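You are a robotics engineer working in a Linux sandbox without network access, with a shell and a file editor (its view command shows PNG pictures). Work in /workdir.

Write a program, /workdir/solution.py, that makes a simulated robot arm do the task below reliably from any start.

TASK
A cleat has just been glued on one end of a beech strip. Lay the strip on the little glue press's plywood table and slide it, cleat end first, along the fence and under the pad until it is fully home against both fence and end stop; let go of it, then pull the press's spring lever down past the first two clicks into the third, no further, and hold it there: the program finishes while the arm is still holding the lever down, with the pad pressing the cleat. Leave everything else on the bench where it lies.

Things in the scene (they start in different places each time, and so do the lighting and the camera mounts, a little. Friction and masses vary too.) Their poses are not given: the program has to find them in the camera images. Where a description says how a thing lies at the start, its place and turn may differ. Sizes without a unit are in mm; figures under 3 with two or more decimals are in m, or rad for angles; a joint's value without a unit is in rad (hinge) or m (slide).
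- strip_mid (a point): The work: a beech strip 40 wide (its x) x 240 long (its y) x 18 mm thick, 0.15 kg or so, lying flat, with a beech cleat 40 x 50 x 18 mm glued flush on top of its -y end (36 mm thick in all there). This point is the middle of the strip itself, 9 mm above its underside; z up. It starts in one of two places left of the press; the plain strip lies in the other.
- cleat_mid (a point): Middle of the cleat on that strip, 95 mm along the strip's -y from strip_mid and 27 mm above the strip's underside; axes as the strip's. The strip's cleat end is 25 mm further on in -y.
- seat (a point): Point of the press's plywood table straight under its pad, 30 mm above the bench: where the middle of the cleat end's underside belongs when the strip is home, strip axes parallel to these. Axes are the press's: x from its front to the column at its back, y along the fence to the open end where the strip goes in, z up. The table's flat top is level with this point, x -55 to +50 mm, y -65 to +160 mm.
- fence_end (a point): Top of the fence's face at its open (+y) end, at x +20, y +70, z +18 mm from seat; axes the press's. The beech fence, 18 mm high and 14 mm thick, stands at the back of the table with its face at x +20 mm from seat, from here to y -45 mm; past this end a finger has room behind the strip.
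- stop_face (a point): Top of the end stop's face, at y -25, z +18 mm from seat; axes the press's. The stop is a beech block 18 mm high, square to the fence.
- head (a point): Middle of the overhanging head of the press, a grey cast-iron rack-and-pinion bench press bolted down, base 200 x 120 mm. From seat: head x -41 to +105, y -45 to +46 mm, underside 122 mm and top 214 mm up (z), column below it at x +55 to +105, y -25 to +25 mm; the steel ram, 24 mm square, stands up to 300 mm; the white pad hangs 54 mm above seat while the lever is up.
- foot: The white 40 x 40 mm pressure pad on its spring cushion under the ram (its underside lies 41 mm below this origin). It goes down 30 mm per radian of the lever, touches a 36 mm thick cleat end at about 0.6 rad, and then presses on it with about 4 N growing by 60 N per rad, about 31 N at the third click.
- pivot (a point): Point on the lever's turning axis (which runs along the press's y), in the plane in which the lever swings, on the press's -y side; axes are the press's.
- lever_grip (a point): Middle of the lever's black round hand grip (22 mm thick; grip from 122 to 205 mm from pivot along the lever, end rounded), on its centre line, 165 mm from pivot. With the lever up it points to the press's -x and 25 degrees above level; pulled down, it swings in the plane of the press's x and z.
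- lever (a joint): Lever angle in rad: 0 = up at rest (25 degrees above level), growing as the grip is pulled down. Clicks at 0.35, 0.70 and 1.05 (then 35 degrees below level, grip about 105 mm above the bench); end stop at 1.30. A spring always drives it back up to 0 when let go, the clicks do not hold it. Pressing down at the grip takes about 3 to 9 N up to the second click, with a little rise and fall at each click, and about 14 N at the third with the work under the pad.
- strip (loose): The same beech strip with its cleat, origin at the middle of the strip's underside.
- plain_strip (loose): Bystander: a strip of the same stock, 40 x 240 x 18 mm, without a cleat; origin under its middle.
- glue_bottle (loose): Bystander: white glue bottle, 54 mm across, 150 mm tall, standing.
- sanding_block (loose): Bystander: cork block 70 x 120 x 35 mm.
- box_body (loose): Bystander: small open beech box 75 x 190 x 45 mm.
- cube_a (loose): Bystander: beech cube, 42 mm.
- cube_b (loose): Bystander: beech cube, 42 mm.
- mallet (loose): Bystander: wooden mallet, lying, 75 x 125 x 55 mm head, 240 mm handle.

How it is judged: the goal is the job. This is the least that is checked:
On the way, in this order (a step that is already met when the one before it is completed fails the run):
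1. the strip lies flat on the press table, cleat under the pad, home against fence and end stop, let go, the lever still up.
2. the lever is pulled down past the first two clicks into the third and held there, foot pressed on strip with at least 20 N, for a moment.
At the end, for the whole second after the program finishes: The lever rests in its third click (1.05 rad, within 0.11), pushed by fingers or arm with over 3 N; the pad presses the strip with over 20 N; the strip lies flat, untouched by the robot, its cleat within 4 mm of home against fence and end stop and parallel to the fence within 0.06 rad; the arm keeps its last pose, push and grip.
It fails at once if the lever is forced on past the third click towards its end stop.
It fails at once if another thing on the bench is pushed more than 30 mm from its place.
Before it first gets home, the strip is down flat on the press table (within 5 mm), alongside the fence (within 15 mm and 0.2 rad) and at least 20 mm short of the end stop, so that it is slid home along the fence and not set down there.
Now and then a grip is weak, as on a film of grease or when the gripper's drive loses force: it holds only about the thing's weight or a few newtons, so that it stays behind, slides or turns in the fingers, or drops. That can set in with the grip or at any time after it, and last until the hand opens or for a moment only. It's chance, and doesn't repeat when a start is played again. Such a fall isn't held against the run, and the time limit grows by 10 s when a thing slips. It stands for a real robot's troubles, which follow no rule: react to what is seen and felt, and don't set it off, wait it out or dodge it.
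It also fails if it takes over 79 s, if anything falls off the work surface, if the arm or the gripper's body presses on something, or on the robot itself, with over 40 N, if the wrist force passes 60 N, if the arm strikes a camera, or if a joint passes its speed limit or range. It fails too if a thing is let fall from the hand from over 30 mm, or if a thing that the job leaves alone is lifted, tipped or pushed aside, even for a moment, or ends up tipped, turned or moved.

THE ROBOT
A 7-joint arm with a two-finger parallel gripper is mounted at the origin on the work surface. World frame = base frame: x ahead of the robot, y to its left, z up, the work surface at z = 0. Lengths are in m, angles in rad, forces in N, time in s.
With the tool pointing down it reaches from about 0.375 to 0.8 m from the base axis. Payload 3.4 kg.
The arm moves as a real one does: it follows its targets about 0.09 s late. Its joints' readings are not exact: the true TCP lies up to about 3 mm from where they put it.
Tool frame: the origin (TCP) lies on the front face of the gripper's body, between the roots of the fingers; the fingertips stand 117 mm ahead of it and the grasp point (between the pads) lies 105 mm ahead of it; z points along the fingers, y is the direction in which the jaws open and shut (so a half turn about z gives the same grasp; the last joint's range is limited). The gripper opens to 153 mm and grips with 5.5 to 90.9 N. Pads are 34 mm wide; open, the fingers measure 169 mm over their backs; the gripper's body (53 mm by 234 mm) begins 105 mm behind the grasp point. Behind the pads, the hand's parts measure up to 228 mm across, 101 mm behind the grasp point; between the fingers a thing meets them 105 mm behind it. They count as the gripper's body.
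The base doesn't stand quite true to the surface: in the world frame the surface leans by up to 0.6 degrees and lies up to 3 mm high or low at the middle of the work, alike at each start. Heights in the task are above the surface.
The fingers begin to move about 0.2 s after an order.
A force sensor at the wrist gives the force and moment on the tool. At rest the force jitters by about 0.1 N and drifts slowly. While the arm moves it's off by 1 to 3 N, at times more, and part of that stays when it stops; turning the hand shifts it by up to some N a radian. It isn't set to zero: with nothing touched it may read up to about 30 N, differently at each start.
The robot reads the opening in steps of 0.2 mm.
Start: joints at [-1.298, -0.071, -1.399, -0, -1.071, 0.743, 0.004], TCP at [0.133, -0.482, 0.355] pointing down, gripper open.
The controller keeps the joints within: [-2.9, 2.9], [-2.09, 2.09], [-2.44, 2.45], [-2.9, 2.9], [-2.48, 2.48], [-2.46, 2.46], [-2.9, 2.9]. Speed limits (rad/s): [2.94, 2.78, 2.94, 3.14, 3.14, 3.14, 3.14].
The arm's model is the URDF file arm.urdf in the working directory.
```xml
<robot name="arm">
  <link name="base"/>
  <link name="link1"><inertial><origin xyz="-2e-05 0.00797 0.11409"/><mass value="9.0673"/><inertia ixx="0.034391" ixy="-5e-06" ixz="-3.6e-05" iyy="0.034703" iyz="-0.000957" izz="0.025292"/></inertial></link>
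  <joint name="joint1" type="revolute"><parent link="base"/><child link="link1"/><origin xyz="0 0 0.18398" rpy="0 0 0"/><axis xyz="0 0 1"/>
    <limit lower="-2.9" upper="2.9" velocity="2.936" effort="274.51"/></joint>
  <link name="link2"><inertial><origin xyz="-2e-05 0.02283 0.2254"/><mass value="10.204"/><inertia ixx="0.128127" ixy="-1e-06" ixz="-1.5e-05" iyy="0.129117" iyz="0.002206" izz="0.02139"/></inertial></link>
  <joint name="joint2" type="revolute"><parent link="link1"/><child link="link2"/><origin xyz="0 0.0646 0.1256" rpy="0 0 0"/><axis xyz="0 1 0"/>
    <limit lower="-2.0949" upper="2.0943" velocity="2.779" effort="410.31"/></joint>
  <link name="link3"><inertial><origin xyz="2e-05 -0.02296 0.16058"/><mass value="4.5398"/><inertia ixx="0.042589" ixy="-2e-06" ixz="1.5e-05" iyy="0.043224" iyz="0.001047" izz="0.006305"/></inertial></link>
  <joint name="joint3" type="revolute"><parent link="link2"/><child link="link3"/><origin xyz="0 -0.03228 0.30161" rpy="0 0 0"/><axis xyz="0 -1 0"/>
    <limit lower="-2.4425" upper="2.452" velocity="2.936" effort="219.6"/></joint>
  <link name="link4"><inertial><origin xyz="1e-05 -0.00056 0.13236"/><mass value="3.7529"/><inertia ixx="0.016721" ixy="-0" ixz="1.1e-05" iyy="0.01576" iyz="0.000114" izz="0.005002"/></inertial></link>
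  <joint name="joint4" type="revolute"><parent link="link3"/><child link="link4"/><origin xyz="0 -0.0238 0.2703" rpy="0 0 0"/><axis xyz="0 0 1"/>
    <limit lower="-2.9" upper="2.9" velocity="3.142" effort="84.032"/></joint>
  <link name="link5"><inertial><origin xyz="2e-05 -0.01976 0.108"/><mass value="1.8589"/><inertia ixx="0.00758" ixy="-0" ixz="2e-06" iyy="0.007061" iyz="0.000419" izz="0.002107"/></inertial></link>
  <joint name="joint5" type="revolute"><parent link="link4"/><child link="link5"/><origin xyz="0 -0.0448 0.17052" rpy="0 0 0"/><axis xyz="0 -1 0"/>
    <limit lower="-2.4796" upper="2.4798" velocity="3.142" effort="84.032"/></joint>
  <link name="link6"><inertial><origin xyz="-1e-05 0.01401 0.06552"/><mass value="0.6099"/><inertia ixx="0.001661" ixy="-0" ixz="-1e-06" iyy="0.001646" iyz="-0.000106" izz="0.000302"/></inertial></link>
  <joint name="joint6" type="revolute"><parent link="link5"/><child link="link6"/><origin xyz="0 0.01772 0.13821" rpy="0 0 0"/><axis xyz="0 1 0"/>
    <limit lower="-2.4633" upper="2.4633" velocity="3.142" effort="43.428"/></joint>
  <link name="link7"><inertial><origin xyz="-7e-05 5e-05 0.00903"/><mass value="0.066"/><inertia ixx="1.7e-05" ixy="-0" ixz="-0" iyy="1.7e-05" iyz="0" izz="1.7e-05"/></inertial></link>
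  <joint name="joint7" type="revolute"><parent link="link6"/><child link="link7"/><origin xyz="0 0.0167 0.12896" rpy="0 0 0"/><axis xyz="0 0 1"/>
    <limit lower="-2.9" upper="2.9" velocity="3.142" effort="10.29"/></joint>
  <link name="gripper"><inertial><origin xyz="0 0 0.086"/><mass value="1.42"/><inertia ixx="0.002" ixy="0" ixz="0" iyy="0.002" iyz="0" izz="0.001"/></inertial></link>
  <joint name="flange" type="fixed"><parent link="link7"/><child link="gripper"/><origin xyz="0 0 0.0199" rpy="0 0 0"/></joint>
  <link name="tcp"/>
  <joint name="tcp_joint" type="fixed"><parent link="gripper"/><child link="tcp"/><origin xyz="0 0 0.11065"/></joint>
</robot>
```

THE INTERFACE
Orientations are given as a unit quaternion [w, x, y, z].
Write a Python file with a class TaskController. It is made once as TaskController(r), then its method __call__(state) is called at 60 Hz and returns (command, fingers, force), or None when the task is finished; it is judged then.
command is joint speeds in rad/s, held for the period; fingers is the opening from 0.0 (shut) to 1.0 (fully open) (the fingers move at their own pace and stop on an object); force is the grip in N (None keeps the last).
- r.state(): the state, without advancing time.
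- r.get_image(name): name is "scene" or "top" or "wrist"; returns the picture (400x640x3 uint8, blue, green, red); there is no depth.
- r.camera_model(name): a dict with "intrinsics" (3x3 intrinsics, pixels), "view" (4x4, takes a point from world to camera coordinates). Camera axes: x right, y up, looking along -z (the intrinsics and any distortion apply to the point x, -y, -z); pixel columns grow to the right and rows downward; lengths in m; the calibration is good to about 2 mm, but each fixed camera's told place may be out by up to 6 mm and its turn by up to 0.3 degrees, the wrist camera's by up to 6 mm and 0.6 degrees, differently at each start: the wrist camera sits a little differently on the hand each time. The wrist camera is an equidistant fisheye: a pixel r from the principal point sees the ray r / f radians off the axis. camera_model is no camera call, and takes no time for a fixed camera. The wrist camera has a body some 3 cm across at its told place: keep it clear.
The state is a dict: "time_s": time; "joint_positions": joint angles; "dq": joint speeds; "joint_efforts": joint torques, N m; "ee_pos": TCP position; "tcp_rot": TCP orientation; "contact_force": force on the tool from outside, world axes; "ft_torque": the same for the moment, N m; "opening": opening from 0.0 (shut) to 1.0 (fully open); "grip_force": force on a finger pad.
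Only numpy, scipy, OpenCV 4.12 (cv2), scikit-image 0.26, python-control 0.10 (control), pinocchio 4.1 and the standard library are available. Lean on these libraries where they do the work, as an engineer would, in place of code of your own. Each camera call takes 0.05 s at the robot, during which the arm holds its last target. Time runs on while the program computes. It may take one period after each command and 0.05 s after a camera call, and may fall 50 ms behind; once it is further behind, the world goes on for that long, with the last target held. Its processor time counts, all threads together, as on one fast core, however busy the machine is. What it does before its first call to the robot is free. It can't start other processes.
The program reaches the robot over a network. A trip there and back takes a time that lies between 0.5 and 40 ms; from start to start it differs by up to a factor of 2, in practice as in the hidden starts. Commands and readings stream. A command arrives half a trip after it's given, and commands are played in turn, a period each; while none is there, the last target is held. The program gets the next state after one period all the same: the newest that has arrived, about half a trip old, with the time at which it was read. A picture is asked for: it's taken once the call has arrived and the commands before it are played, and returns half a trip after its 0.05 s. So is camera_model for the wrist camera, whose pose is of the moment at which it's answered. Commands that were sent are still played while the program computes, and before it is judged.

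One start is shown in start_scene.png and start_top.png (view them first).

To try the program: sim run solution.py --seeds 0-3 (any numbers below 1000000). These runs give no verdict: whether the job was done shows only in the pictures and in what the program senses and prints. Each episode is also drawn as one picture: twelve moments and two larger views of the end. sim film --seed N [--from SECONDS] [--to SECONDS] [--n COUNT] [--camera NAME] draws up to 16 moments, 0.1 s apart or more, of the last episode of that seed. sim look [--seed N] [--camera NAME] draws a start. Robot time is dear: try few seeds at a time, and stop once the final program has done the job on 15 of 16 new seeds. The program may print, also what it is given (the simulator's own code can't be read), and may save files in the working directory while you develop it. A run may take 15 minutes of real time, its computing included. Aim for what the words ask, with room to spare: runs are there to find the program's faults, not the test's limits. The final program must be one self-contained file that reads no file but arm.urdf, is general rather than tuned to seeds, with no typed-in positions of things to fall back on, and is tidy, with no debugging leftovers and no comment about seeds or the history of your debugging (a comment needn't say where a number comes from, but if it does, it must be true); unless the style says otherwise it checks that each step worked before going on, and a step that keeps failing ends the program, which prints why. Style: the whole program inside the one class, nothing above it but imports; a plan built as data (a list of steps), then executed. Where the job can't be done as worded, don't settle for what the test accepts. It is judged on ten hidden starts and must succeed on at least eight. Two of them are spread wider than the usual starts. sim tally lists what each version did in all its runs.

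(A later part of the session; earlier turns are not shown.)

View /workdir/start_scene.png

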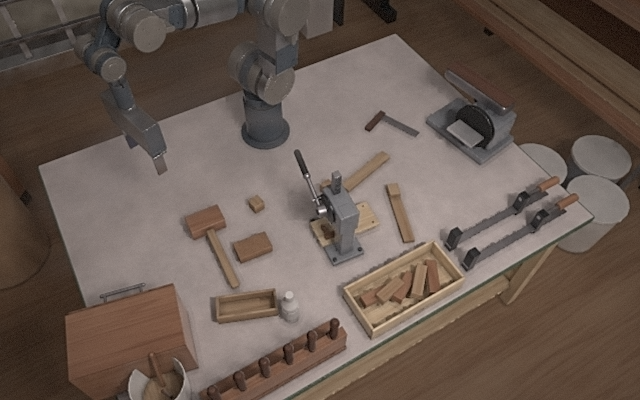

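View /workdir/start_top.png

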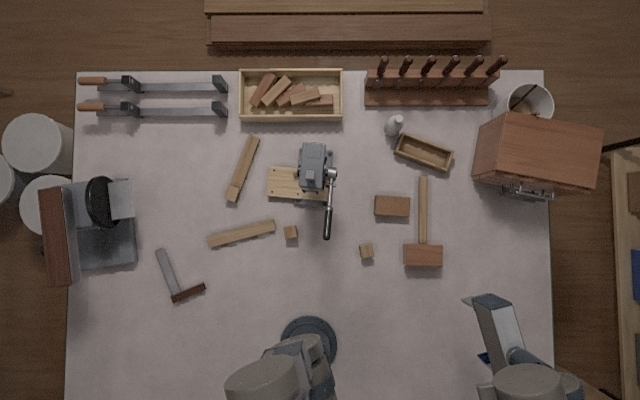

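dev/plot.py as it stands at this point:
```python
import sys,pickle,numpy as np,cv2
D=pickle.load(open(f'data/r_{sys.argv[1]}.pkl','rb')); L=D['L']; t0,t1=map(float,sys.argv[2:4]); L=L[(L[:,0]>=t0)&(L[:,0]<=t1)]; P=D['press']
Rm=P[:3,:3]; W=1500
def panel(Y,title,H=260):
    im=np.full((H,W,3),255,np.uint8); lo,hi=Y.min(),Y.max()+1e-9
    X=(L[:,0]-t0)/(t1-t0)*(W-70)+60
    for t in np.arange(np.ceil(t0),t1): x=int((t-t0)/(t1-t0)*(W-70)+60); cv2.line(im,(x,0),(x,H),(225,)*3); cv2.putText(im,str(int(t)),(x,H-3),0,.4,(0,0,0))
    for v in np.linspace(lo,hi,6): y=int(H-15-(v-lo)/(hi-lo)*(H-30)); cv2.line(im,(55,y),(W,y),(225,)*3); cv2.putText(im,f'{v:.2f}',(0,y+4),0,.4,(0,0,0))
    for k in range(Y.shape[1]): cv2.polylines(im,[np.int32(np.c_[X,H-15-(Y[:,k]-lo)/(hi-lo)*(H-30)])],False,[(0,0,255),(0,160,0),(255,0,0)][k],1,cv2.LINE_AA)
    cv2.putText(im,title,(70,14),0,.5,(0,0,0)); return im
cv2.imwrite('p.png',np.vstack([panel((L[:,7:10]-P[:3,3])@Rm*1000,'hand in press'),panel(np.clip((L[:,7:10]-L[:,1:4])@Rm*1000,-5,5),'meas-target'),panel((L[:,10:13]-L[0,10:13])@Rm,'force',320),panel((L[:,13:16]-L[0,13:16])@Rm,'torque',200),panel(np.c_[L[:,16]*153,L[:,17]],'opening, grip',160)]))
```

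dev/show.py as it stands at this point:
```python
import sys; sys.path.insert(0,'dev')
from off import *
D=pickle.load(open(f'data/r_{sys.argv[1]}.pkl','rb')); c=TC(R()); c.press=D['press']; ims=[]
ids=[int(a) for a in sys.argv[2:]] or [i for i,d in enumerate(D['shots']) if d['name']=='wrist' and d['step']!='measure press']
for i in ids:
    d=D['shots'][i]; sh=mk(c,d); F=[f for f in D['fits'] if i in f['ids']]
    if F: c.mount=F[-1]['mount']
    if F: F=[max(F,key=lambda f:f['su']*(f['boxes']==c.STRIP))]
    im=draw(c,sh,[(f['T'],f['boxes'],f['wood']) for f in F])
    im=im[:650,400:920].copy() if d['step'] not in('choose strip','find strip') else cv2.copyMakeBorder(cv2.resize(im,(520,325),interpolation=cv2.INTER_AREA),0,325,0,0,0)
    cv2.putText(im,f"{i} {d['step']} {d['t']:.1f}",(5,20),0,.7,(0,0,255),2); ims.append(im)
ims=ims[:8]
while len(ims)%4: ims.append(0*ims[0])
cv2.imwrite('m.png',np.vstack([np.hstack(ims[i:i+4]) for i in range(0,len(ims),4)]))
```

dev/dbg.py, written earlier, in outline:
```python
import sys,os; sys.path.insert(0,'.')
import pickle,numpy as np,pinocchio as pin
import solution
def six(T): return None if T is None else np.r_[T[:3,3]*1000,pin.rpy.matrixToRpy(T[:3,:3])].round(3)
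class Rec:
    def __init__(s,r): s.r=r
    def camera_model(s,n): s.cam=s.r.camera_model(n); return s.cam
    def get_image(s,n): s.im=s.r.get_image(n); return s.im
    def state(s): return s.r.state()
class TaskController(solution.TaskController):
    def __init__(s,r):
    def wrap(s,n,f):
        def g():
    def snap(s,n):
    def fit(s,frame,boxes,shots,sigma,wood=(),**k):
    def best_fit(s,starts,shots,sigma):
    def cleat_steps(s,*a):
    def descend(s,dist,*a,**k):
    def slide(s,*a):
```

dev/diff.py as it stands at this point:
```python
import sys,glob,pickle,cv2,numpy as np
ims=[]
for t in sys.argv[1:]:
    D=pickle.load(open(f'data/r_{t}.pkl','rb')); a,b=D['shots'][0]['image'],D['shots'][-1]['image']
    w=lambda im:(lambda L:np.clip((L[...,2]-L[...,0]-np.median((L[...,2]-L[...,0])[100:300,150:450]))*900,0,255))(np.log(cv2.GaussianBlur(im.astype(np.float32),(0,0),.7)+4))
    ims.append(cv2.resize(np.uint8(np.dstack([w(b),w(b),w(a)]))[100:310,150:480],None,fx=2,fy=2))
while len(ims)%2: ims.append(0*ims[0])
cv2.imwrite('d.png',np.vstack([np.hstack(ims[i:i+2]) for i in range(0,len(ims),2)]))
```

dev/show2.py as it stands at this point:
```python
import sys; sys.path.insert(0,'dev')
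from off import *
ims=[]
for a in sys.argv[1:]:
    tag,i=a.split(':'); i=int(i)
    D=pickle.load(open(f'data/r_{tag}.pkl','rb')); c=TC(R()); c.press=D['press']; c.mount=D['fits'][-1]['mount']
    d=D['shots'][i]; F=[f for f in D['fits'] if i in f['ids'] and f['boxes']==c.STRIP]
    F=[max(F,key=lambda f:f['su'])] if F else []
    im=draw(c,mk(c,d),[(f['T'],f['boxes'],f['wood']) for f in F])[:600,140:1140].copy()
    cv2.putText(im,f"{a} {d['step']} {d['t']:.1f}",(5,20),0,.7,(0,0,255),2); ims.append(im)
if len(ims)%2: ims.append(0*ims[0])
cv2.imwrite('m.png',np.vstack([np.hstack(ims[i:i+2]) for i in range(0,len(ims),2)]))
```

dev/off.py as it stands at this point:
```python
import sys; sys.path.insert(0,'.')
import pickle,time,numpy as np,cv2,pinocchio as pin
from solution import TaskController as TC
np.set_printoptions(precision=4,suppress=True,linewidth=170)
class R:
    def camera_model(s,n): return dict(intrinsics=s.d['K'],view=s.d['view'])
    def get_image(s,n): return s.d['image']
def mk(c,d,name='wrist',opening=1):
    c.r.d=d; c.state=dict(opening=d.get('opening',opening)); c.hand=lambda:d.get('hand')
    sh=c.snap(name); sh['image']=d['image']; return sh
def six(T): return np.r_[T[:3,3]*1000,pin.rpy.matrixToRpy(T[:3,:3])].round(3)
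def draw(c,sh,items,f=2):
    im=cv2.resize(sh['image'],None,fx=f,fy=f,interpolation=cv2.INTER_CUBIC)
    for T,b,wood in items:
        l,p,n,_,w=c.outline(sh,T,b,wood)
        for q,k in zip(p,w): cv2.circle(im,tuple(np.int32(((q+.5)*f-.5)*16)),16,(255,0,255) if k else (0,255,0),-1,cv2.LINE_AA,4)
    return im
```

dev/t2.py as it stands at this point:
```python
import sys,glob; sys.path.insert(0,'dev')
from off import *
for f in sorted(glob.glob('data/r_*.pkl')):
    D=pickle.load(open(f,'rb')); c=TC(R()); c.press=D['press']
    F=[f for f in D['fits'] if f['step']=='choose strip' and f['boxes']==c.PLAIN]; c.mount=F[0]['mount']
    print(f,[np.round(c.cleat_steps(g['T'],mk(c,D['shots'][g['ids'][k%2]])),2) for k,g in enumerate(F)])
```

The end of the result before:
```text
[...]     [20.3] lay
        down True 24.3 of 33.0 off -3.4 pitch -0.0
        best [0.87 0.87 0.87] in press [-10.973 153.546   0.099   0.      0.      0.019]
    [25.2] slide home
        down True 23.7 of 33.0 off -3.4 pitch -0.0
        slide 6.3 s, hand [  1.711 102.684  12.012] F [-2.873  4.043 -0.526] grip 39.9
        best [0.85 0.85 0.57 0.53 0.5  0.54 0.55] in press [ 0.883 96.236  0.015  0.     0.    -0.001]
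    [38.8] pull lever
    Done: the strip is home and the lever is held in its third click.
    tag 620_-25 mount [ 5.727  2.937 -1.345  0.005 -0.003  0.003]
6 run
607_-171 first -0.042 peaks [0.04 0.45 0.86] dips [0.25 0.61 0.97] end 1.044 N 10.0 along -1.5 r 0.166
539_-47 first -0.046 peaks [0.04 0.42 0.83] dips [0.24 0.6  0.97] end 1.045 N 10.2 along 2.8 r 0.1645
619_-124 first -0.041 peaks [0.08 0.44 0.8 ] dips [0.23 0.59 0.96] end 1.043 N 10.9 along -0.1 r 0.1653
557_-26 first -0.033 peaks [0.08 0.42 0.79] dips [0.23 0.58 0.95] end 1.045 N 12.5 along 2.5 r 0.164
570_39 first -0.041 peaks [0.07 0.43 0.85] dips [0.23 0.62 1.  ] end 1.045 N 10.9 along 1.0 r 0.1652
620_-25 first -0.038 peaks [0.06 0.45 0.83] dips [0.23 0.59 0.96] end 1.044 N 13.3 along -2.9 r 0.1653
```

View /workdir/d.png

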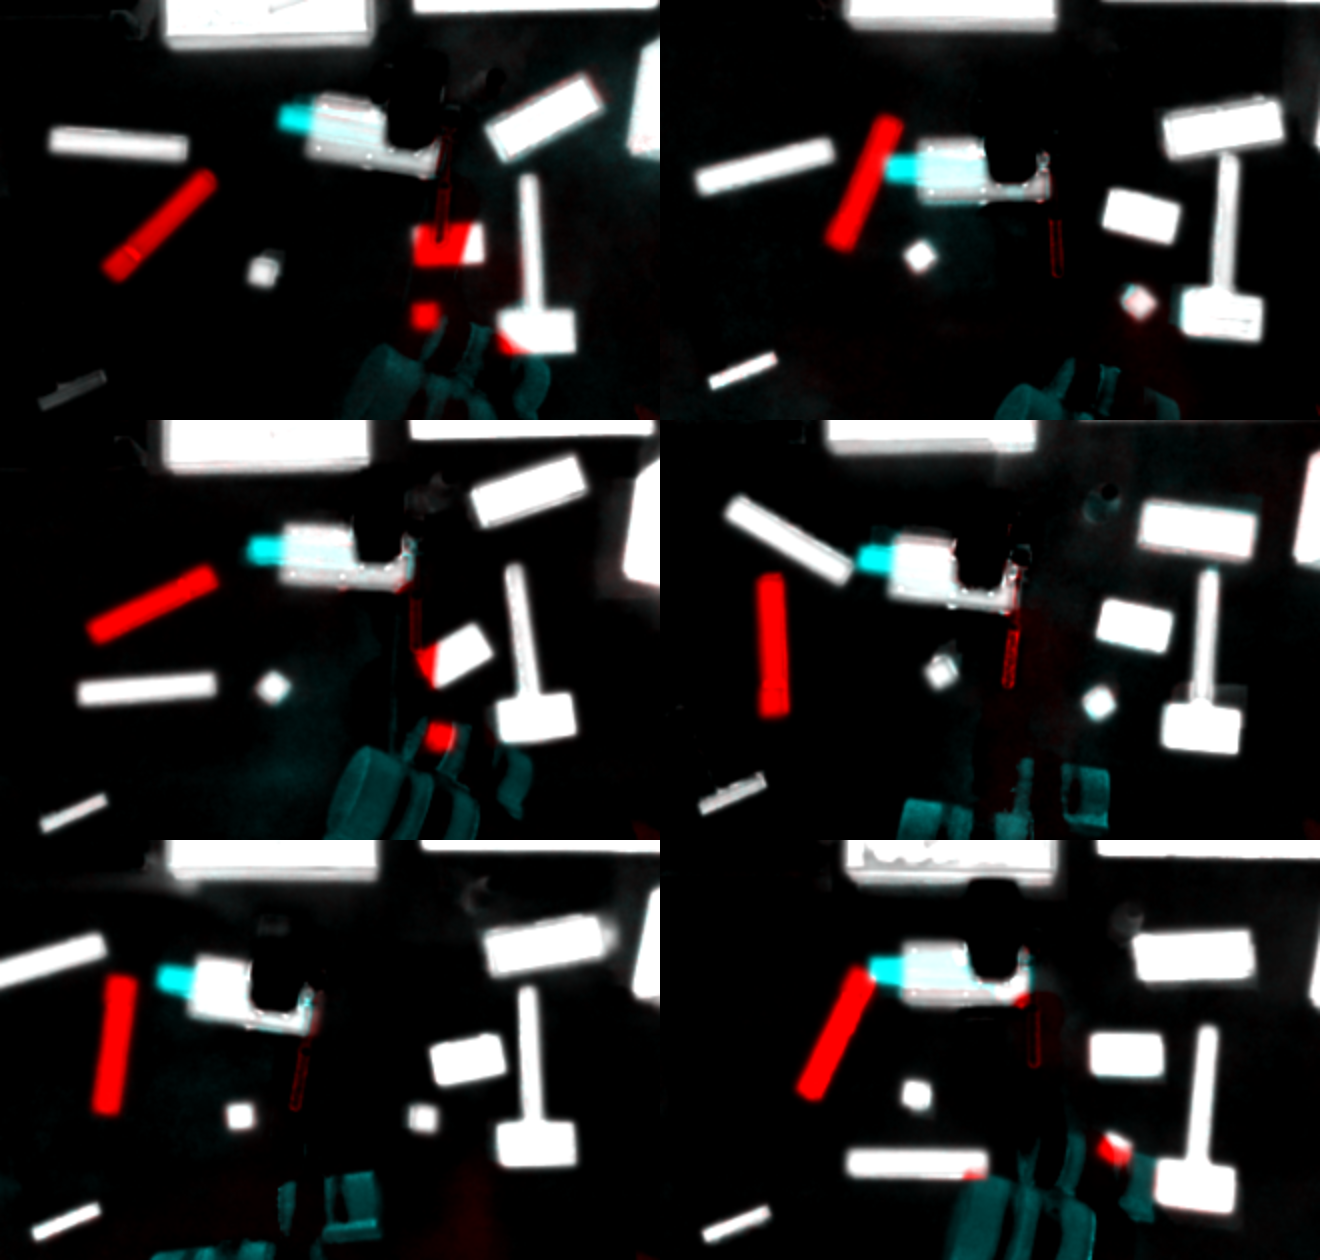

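```bash
cd /workdir; python3 dev/plot.py 539_-47 13 30; python3 dev/show.py 539_-47 6 7 8 9
```

View /workdir/p.png

View /workdir/m.png

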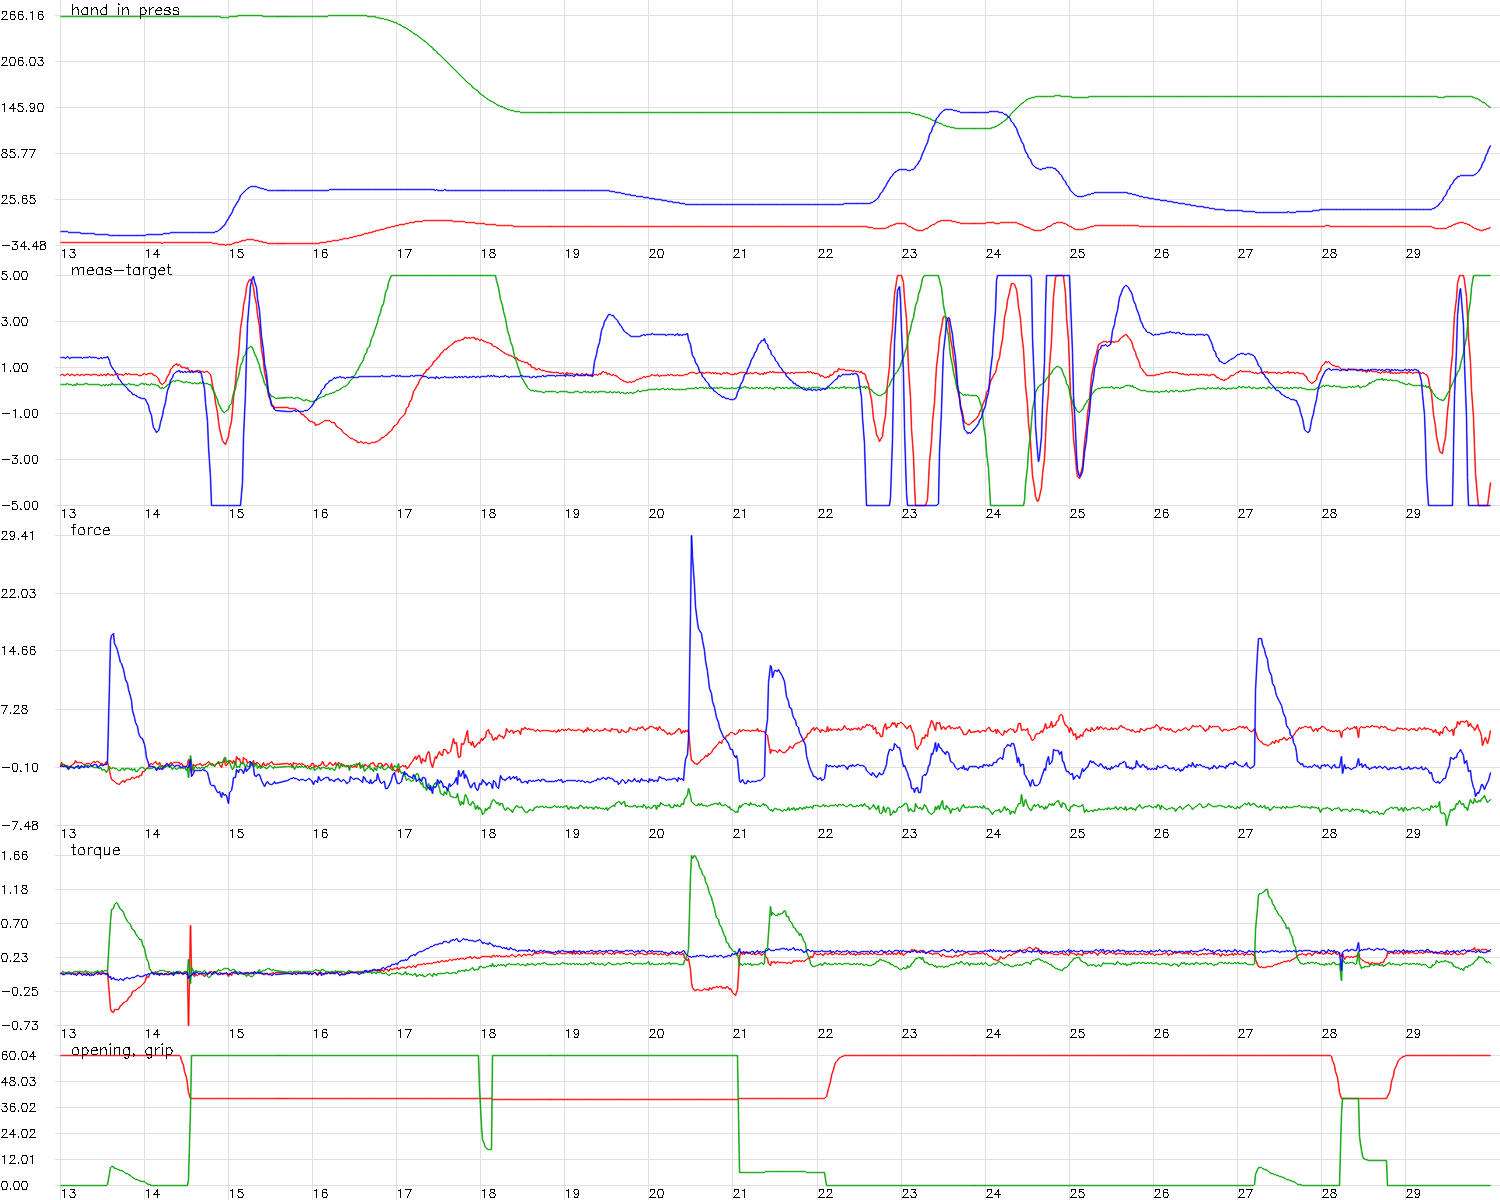

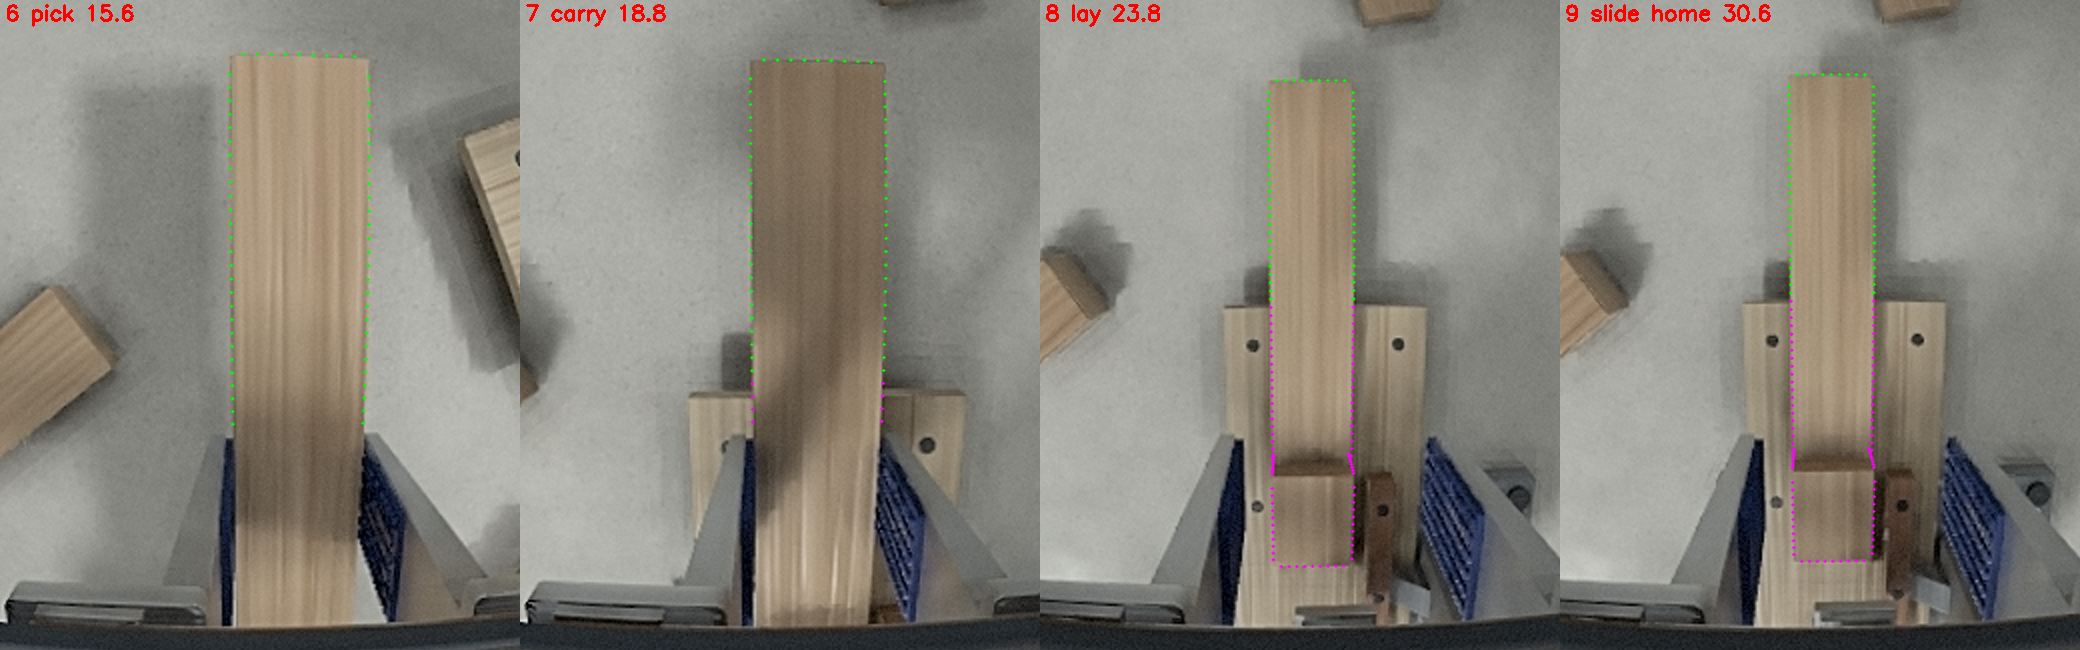

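```bash
cd /workdir; cat > dev/injw.py <<'E'
import sys; sys.path.insert(0,'dev')
import dbg,numpy as np
class TaskController(dbg.TaskController):
    t0=None; trig=None
    def route(s,goal,loaded=False):
        c=super().route(goal,loaded)
        if loaded and s.t0 is None:
            u=np.linspace(0,1,40)[:,None]; s.path=(1-u)**2*s.pose+2*u*(1-u)*c+u*u*goal; ov=[]
            px,py=s.cells_in(s.press)
            for p in s.path:
                x,y=s.cells_in(s.hand_frame(p)@s.in_hand); ov.append(s.clutter[(abs(x)<.02)&(abs(y)<.12)&(py>.175)].sum()/600*(s.in_press(p)[1]>.19))
            s.trig=max(int(np.argmax(ov))-5,1); print('  overlap',np.round(ov[::4],2),s.trig)
        return c
    def __call__(s,st):
        out=super().__call__(st)
        if s.cur=='carry' and s.t0 is None and s.trig is not None and np.argmin(np.linalg.norm((s.path-s.pose)*[1,1,1,.1,0,0],axis=1))>=s.trig: s.t0=st['time_s']; print('  INJECT',s.t0)
        if out is not None and s.t0 is not None and st['time_s']<s.t0+.1: out=(out[0],.042/.153,out[2])
        return out
E
sim run dev/injw.py --seeds 18,103,14,26 | tee log.txt | grep -v drawn; T=$(grep -o 'tag [0-9_-]*' log.txt | cut -c5-); python3 dev/diff.py $T;  python3 dev/show2.py $(for t in $T; do echo $t:7 $t:8; done)
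```

View /workdir/m.png

View /workdir/d.png

```text
seed 18: ran (84.72 s, 2.01 s of it while the program computed)
  peaks (forces smoothed over 0.04 s; joint_speed as a share of its limit): {'wrist_N': 13.37, 'joint_speed': 0.72}
  printed:
    [0.0] survey
    [0.1] measure press
        fit 0.81 [-2.554 -3.287  0.054 -0.014]    fit 0.86 [-139.09   -59.651  238.628    0.001]
    [5.6] choose strip
        su 0.89    su 0.75    steps [0. 0.]    steps [1. 0.]    su 0.89[8.3] pick
        down True 27.8 of 33.0 off 0.0 pitch 0.25
    16.6 s, pick: the strip slipped from the fingers
    [16.6] find strip
        best [0.85 0.85 0.85 0.85 0.75 0.76 0.76 0.76] in press [-175.07   369.817  -32.44     0.009    0.071    2.494]
        steps [1. 0.]    best [0.81] in press [-175.962  370.346  -30.712    0.001    0.001    2.498]
    [20.0] pick
        down True 23.2 of 33.0 off -4.0 pitch 0.25
        best [0.97] in press [-177.112  367.38    22.14     0.001   -0.001    2.493] shift [ 2.199  0.282 -0.001]
        down True 58.7 of 63.7 off -3.3 pitch 0.25
    32.4 s, pick: the grip is weak
    [32.4] find strip
        best [0.85 0.85 0.85 0.85 0.77 0.77 0.77 0.77] in press [-174.638  367.753  -32.544    0.008    0.071    2.49 ]
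        steps [1. 0.]    best [0.8] in press [-175.518  368.414  -30.806    0.001    0.001    2.493]
    [35.8] pick
        down True 23.7 of 33.0 off -3.3 pitch 0.25
        best [0.98] in press [-176.723  365.344   22.441    0.005   -0.001    2.489] shift [2.28  0.445 0.002]
    [42.1] carry
      overlap [0. 0. 0. 0. 0. 0. 0. 0. 0. 0.] 1
      INJECT 42.4583
    42.8 s, carry: the strip fell from the fingers
    [42.8] find strip
        best [0.82 0.82 0.82 0.82 0.71 0.71 0.71 0.71] in press [-196.493  362.161  -31.69     0.012    0.068    2.342]
        steps [1. 0.]    best [0.8] in press [-196.859  362.888  -30.402    0.001    0.001    2.346]
    [46.4] pick
        down True 24.1 of 33.0 off -3.2 pitch 0.25
        best [0.99] in press [-198.584  359.555   22.081    0.005   -0.001    2.344] shift [2.696 0.382 0.003]
    [52.7] carry
        best [0.86] in press [-12.514 153.208  22.483  -0.012  -0.     -0.002] shift [ 0.724 -0.4   -0.012]
    [55.3] lay
        down True 24.2 of 33.0 off -3.5 pitch 0.25
        best [0.52 0.87 0.76] in press [ -9.903 156.473  -0.15   -0.      0.     -0.004]
    [62.4] slide home
        down True 23.5 of 33.0 off -3.5 pitch 0.0
        slide 5.5 s, hand [  0.971 105.854  11.859] F [-2.708  4.149 -0.117] grip 40.0
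        best [0.8  0.82 0.8  0.55 0.56 0.51 0.52] in press [ 1.506 96.989 -0.04   0.     0.    -0.008]
    [74.9] pull lever
    tag 557_-26 mount [ 0.208 -4.514  0.313  0.    -0.     0.001]
    tag 557_-26 mount [ 0.208 -4.514  0.313  0.    -0.     0.001]
    tag 557_-26 mount [ 0.208 -4.514  0.313  0.    -0.     0.001]
    tag 557_-26 mount [ 0.208 -4.514  0.313  0.    -0.     0.001]
    tag 557_-26 mount [ 0.208 -4.514  0.313  0.    -0.     0.001]
    tag 557_-26 mount [ 0.208 -4.514  0.313  0.    -0.     0.001]
    Done: the strip is home and the lever is held in its third click.
    tag 557_-26 mount [ 0.208 -4.514  0.313  0.    -0.     0.001]
seed 103: ran (56.86 s, 1.04 s of it while the program computed)
  peaks (forces smoothed over 0.04 s; joint_speed as a share of its limit): {'wrist_N': 16.24, 'joint_speed': 0.66}
  printed:
    [0.0] survey
    [0.1] measure press
        fit 0.84 [ -2.424 -11.251   0.004   0.011]    fit 0.81 [-129.393  -61.692  238.269    0.003]
    [5.7] choose strip
        su 0.69    su 0.78    steps [0. 1.]    steps [0. 0.]    su 0.94[9.4] pick
        down True 27.0 of 33.0 off 0.0 pitch 0.0
        best [0.98] in press [-169.879  349.38    21.836   -0.029   -0.001   -1.377] shift [-3.061 -0.357 -0.028]
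    [15.8] carry
      overlap [0.   0.01 0.01 0.01 0.01 0.01 0.   0.   0.01 0.  ] 4
      INJECT 16.5667
    17.0 s, carry: the strip fell from the fingers
    [17.0] find strip
        best [0.64 0.63 0.64 0.63 0.81 0.81 0.81 0.81] in press [-194.334  329.535  -33.166   -0.002    0.018   -0.898]
        steps [1. 0.]    best [0.81] in press [-194.63   330.126  -31.076    0.       0.001   -0.894]
    [20.4] pick
        down True 22.5 of 33.0 off -3.4 pitch 0.0
        best [0.95] in press [-196.546  326.387   23.54    -0.038   -0.      -0.899] shift [-2.985  0.187 -0.037]
    [26.5] carry
        best [0.73] in press [ -9.702 148.776  24.77    0.008  -0.001   0.   ] shift [-3.858  0.256  0.008]
    [29.4] lay
        down True 25.9 of 33.0 off -2.1 pitch -0.0
        best [0.67 0.74 0.74] in press [ -9.954 152.034  -0.073   0.     -0.     -0.01 ]
    [34.4] slide home
        down True 24.8 of 33.0 off -2.1 pitch 0.0
        slide 4.9 s, hand [ -0.309 107.787  12.068] F [-2.5    4.123 -0.769] grip 39.9
        best [0.93 0.93 0.67 0.59 0.57 0.6  0.46] in press [ 0.588 96.175 -0.057  0.     0.    -0.015]
    [46.5] pull lever
    Done: the strip is home and the lever is held in its third click.
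    tag 557_-26 mount [ 1.16  -2.69   0.086 -0.003 -0.002  0.001]
seed 14: ran (58.84 s, 1.32 s of it while the program computed)
  peaks (forces smoothed over 0.04 s; joint_speed as a share of its limit): {'wrist_N': 14.9, 'joint_speed': 0.66}
  printed:
    [0.0] survey
    [0.1] measure press
        fit 0.86 [ 0.636 -2.992 -0.053 -0.02 ]    fit 0.54 [-162.673  -64.621  239.378    0.   ]
    [5.1] choose strip
        su 0.87    su 0.71    steps [0. 0.]    steps [0. 1.]    su 0.88[8.3] pick
        down True 26.8 of 33.0 off 0.0 pitch -0.0
        best [0.94] in press [-62.368 331.338  25.765  -0.033  -0.002  -3.092] shift [-0.328  2.961 -0.033]
    [16.6] carry
      overlap [0.   0.   0.01 0.01 0.01 0.   0.   0.01 0.02 0.  ] 27
      INJECT 19.0917
    19.5 s, carry: the strip fell from the fingers
    [19.5] find strip
        best [0.73 0.73 0.73 0.73 0.84 0.84 0.84 0.84] in press [-11.327 215.743 -27.378  -0.006   0.073  -0.983]
        steps [0.4 0. ]    best [0.8] in press [-10.603 214.725 -29.359  -0.      0.001  -0.978]
    [23.2] pick
        down True 24.4 of 33.0 off -3.1 pitch -0.0
        best [0.98] in press [-12.71  213.263  23.052   0.013   0.001  -0.98 ] shift [-1.842  1.193  0.015]
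    [29.5] carry
        best [0.94] in press [-11.831 150.79   23.36   -0.008   0.     -0.004] shift [-1.395  0.75  -0.008]
    [31.2] lay
        down True 23.8 of 33.0 off -3.9 pitch -0.0
        best [0.73 0.57 0.66] in press [ -9.558 152.237  -0.196   0.      0.      0.014]
    [36.0] slide home
        down True 22.8 of 33.0 off -3.9 pitch -0.0
        slide 5.5 s, hand [ 0.226 97.335 11.724] F [-3.48   1.819 -0.26 ] grip 23.6
        best [0.59 0.84 0.83 0.56 0.53 0.55 0.5 ] in press [ 1.303 95.803 -0.021  0.     0.     0.002]
    [48.6] pull lever
    Done: the strip is home and the lever is held in its third click.
    tag 585_-100 mount [ 1.409 -2.046 -2.343  0.002  0.003  0.002]
seed 26: ran (62.27 s, 1.18 s of it while the program computed)
  peaks (forces smoothed over 0.04 s; joint_speed as a share of its limit): {'wrist_N': 16.0, 'joint_speed': 0.66}
  printed:
    [0.0] survey
    [0.1] measure press
        fit 0.84 [ 5.136 -3.676  0.021 -0.014]    fit 0.83 [-135.444  -61.339  240.394    0.002]
    [5.2] choose strip
        su 0.94    su 0.72    steps [0. 0.]    steps [1. 0.]    su 0.95[8.7] pick
        down True 26.8 of 33.0 off 0.0 pitch 0.0
        best [0.99] in press [-225.726  343.445   23.215    0.013    0.001    1.403] shift [0.163 0.696 0.011]
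    [17.0] carry
      overlap [0.   0.   0.01 0.01 0.01 0.01 0.02 0.02 0.01 0.  ] 21
      INJECT 18.4917
    18.9 s, carry: the strip fell from the fingers
    [18.9] find strip
        best [0.87 0.87 0.87 0.86 0.72 0.72 0.72 0.71] in press [-172.727  268.528  -28.796    0.011   -0.025    0.598]
        steps [1. 0.]    best [0.88] in press [-173.214  267.942  -29.867    0.      -0.       0.602]
    [23.3] pick
        down True 24.0 of 33.0 off -3.0 pitch 0.0
        best [0.96] in press [-172.716  266.974   24.386   -0.003    0.002    0.599] shift [-1.387  2.269 -0.004]
    [31.4] carry
        best [0.9] in press [-10.547 151.316  23.457   0.02   -0.001  -0.007] shift [-0.892  0.21   0.02 ]
    [34.4] lay
        down True 25.1 of 33.0 off -3.3 pitch -0.0
        best [0.88 0.88 0.87] in press [ -9.829 151.686  -0.317   0.001   0.     -0.006]
    [39.4] slide home
        down True 23.4 of 33.0 off -3.3 pitch 0.0
        slide 5.5 s, hand [  0.592 104.187  11.901] F [-3.159  3.981 -0.299] grip 40.0
        best [0.89 0.89 0.6  0.57 0.59 0.55 0.55] in press [ 0.509 95.778 -0.013  0.     0.    -0.012]
    [52.0] pull lever
    Done: the strip is home and the lever is held in its third click.
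    tag 625_-99 mount [-0.505 -2.238 -1.359 -0.007  0.004  0.001]
4 run
```

```text
read_image /workdir/m.png failed: ret.returncode=1, ret.stderr=b'convert: the picture is 2000x6000 pixels; each side may be at most 4096\n'
```

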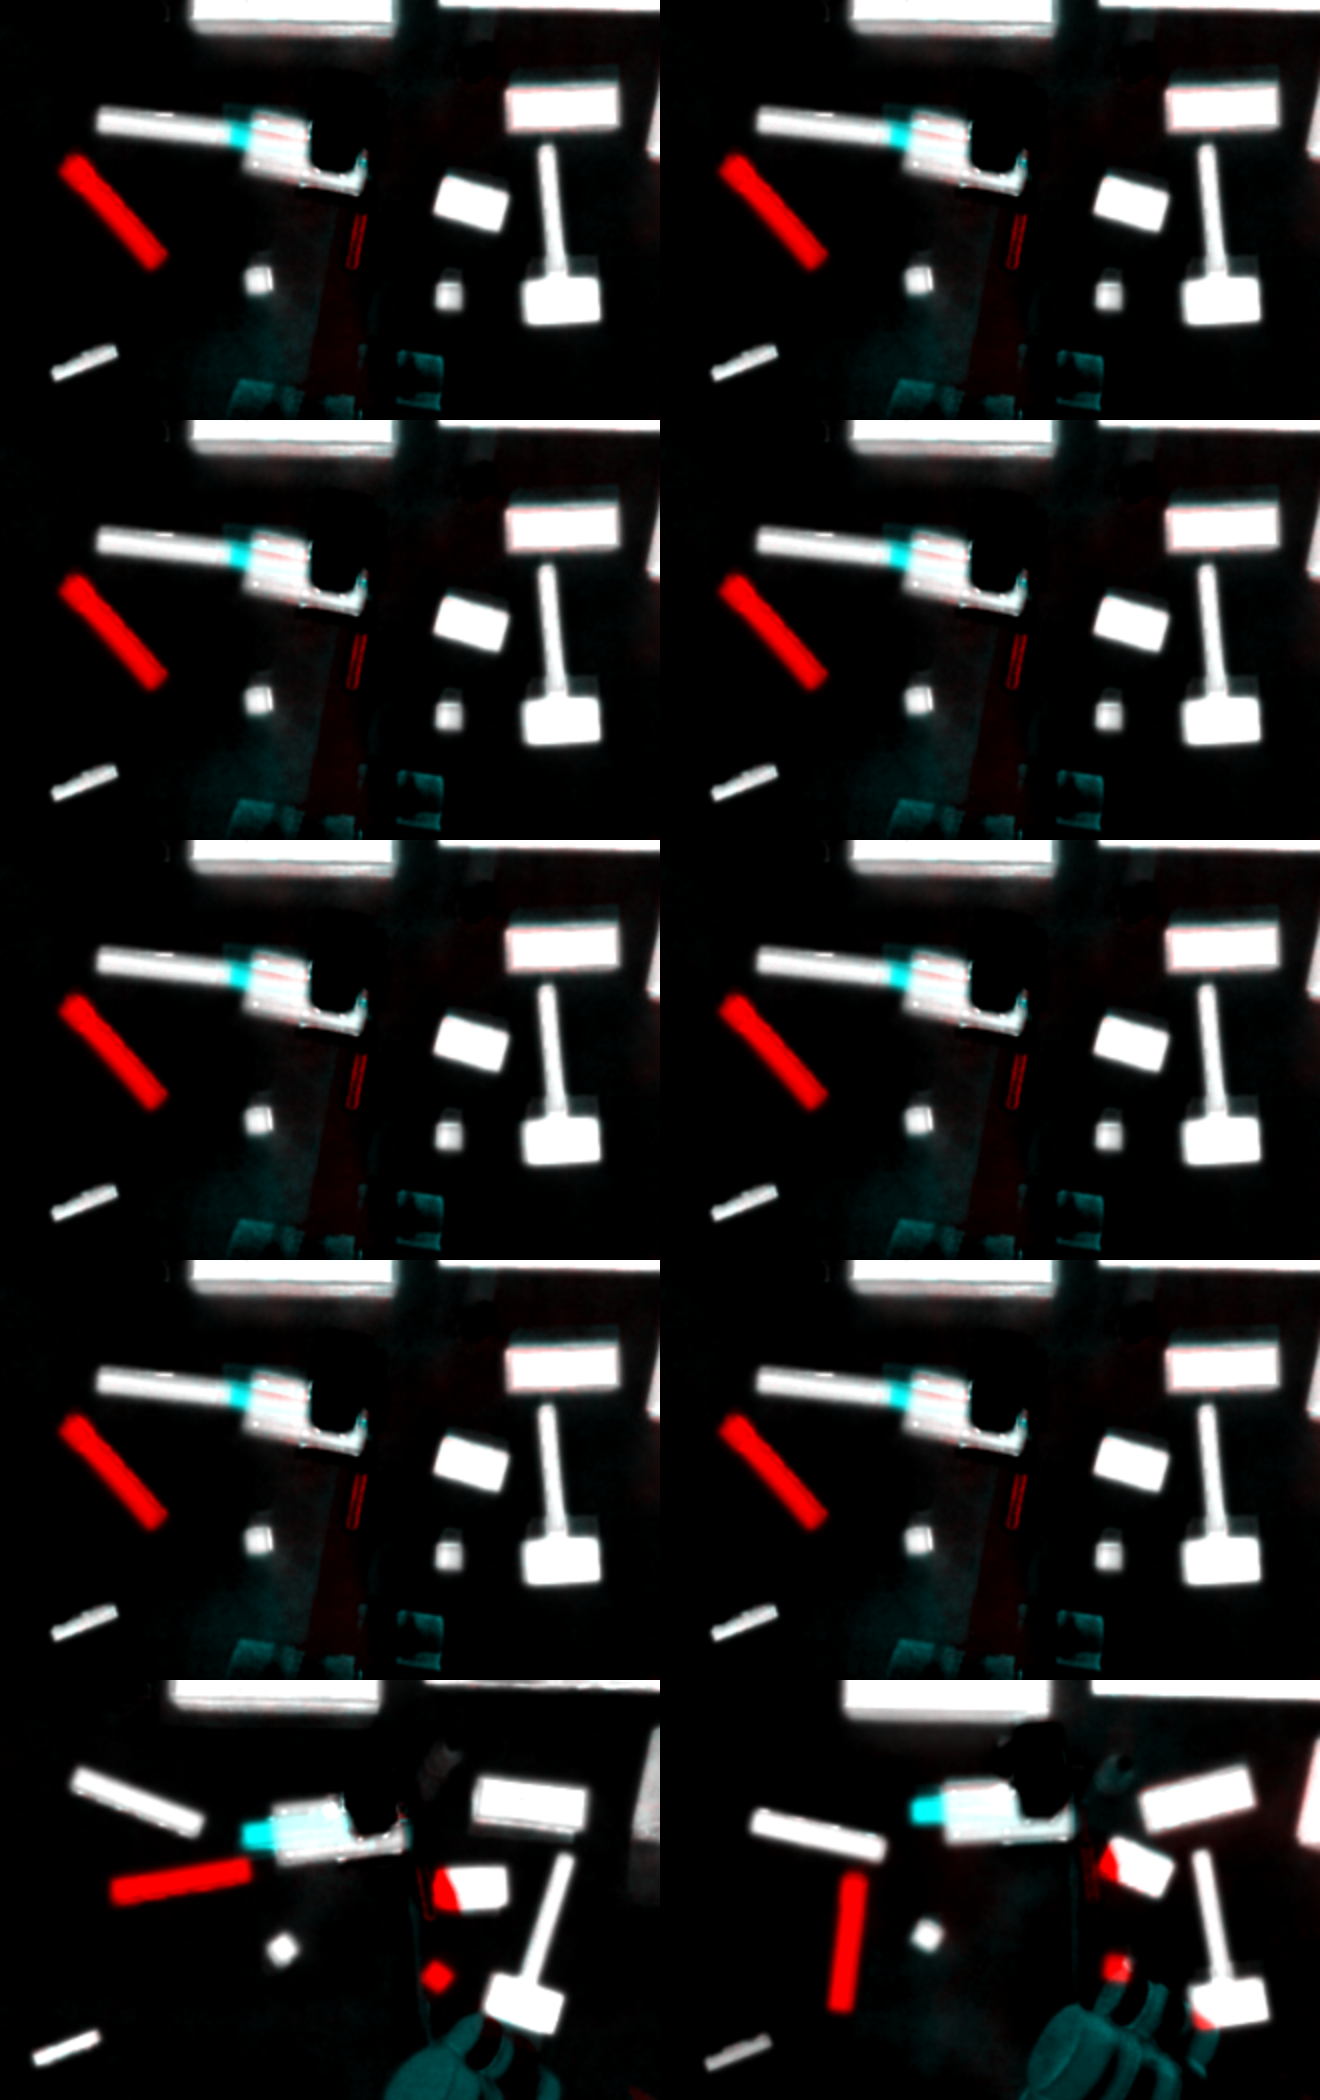

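```bash
cd /workdir; cat > dev/t5.py <<'E'
import sys,glob; sys.path.insert(0,'dev')
from off import *
ims=[]
for f in sorted(glob.glob('data/r_*.pkl')+glob.glob('old/r_*.pkl')):
    D=pickle.load(open(f,'rb')); c=TC(R()); F=D['fits']; c.press=F[0]['T']; c.mount=F[0]['mount']
    S=[mk(c,D['shots'][i]) for i in F[0]['ids']]; of=c.fit; sus=[]
    def ff(*a,**k): r=of(*a,**k); sus.append(round(r[1],2)); return r
    c.fit=ff
    c.find_grip(S[0]); g=six(np.linalg.inv(c.press)@c.grip); print(f,g[:3],sus)
    ims.append(draw(c,S[0],[(c.grip,c.GRIP,[])])[100:560,650:850]); cv2.putText(ims[-1].copy(),f,(0,20),0,.5,(0,0,255))
ims=ims[:20]
while len(ims)%10: ims.append(0*ims[0])
cv2.imwrite('m.png',np.vstack([np.hstack(ims[i:i+10]) for i in range(0,len(ims),10)]))
E
python3 dev/t5.py
```

View /workdir/m.png

```text
data/r_539_-47.pkl [-137.205  -61.862  237.924] [np.float64(0.85)]
data/r_557_-26.pkl [-139.09   -59.651  238.628] [np.float64(0.86)]
data/r_570_39.pkl [-137.155  -60.008  238.957] [np.float64(0.84)]
data/r_585_-100.pkl [-162.673  -64.621  239.378] [np.float64(0.54)]
data/r_607_-171.pkl [-137.334  -60.269  239.903] [np.float64(0.84)]
data/r_619_-124.pkl [-133.967  -57.579  238.871] [np.float64(0.84)]
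data/r_620_-25.pkl [-137.713  -59.5    238.836] [np.float64(0.83)]
data/r_625_-99.pkl [-135.444  -61.339  240.394] [np.float64(0.83)]
old/r_516_-190.pkl [-137.17   -60.4    237.812] [np.float64(0.84)]
old/r_525_-59.pkl [-138.609  -57.654  237.566] [np.float64(0.83)]
old/r_535_-103.pkl [-135.815  -61.001  238.1  ] [np.float64(0.85)]
old/r_541_-204.pkl [-138.528  -61.377  238.327] [np.float64(0.83)]
old/r_542_-72.pkl [-137.636  -61.917  239.248] [np.float64(0.82)]
old/r_558_-28.pkl [-138.837  -57.929  239.441] [np.float64(0.83)]
old/r_564_27.pkl [-137.072  -62.895  239.448] [np.float64(0.84)]
old/r_568_34.pkl [-138.211  -57.989  237.759] [np.float64(0.84)]
old/r_577_-82.pkl [-135.804  -57.94   239.411] [np.float64(0.84)]
old/r_590_-110.pkl [-134.8    -60.804  239.741] [np.float64(0.81)]
old/r_601_24.pkl [-135.847  -61.149  238.456] [np.float64(0.82)]
```

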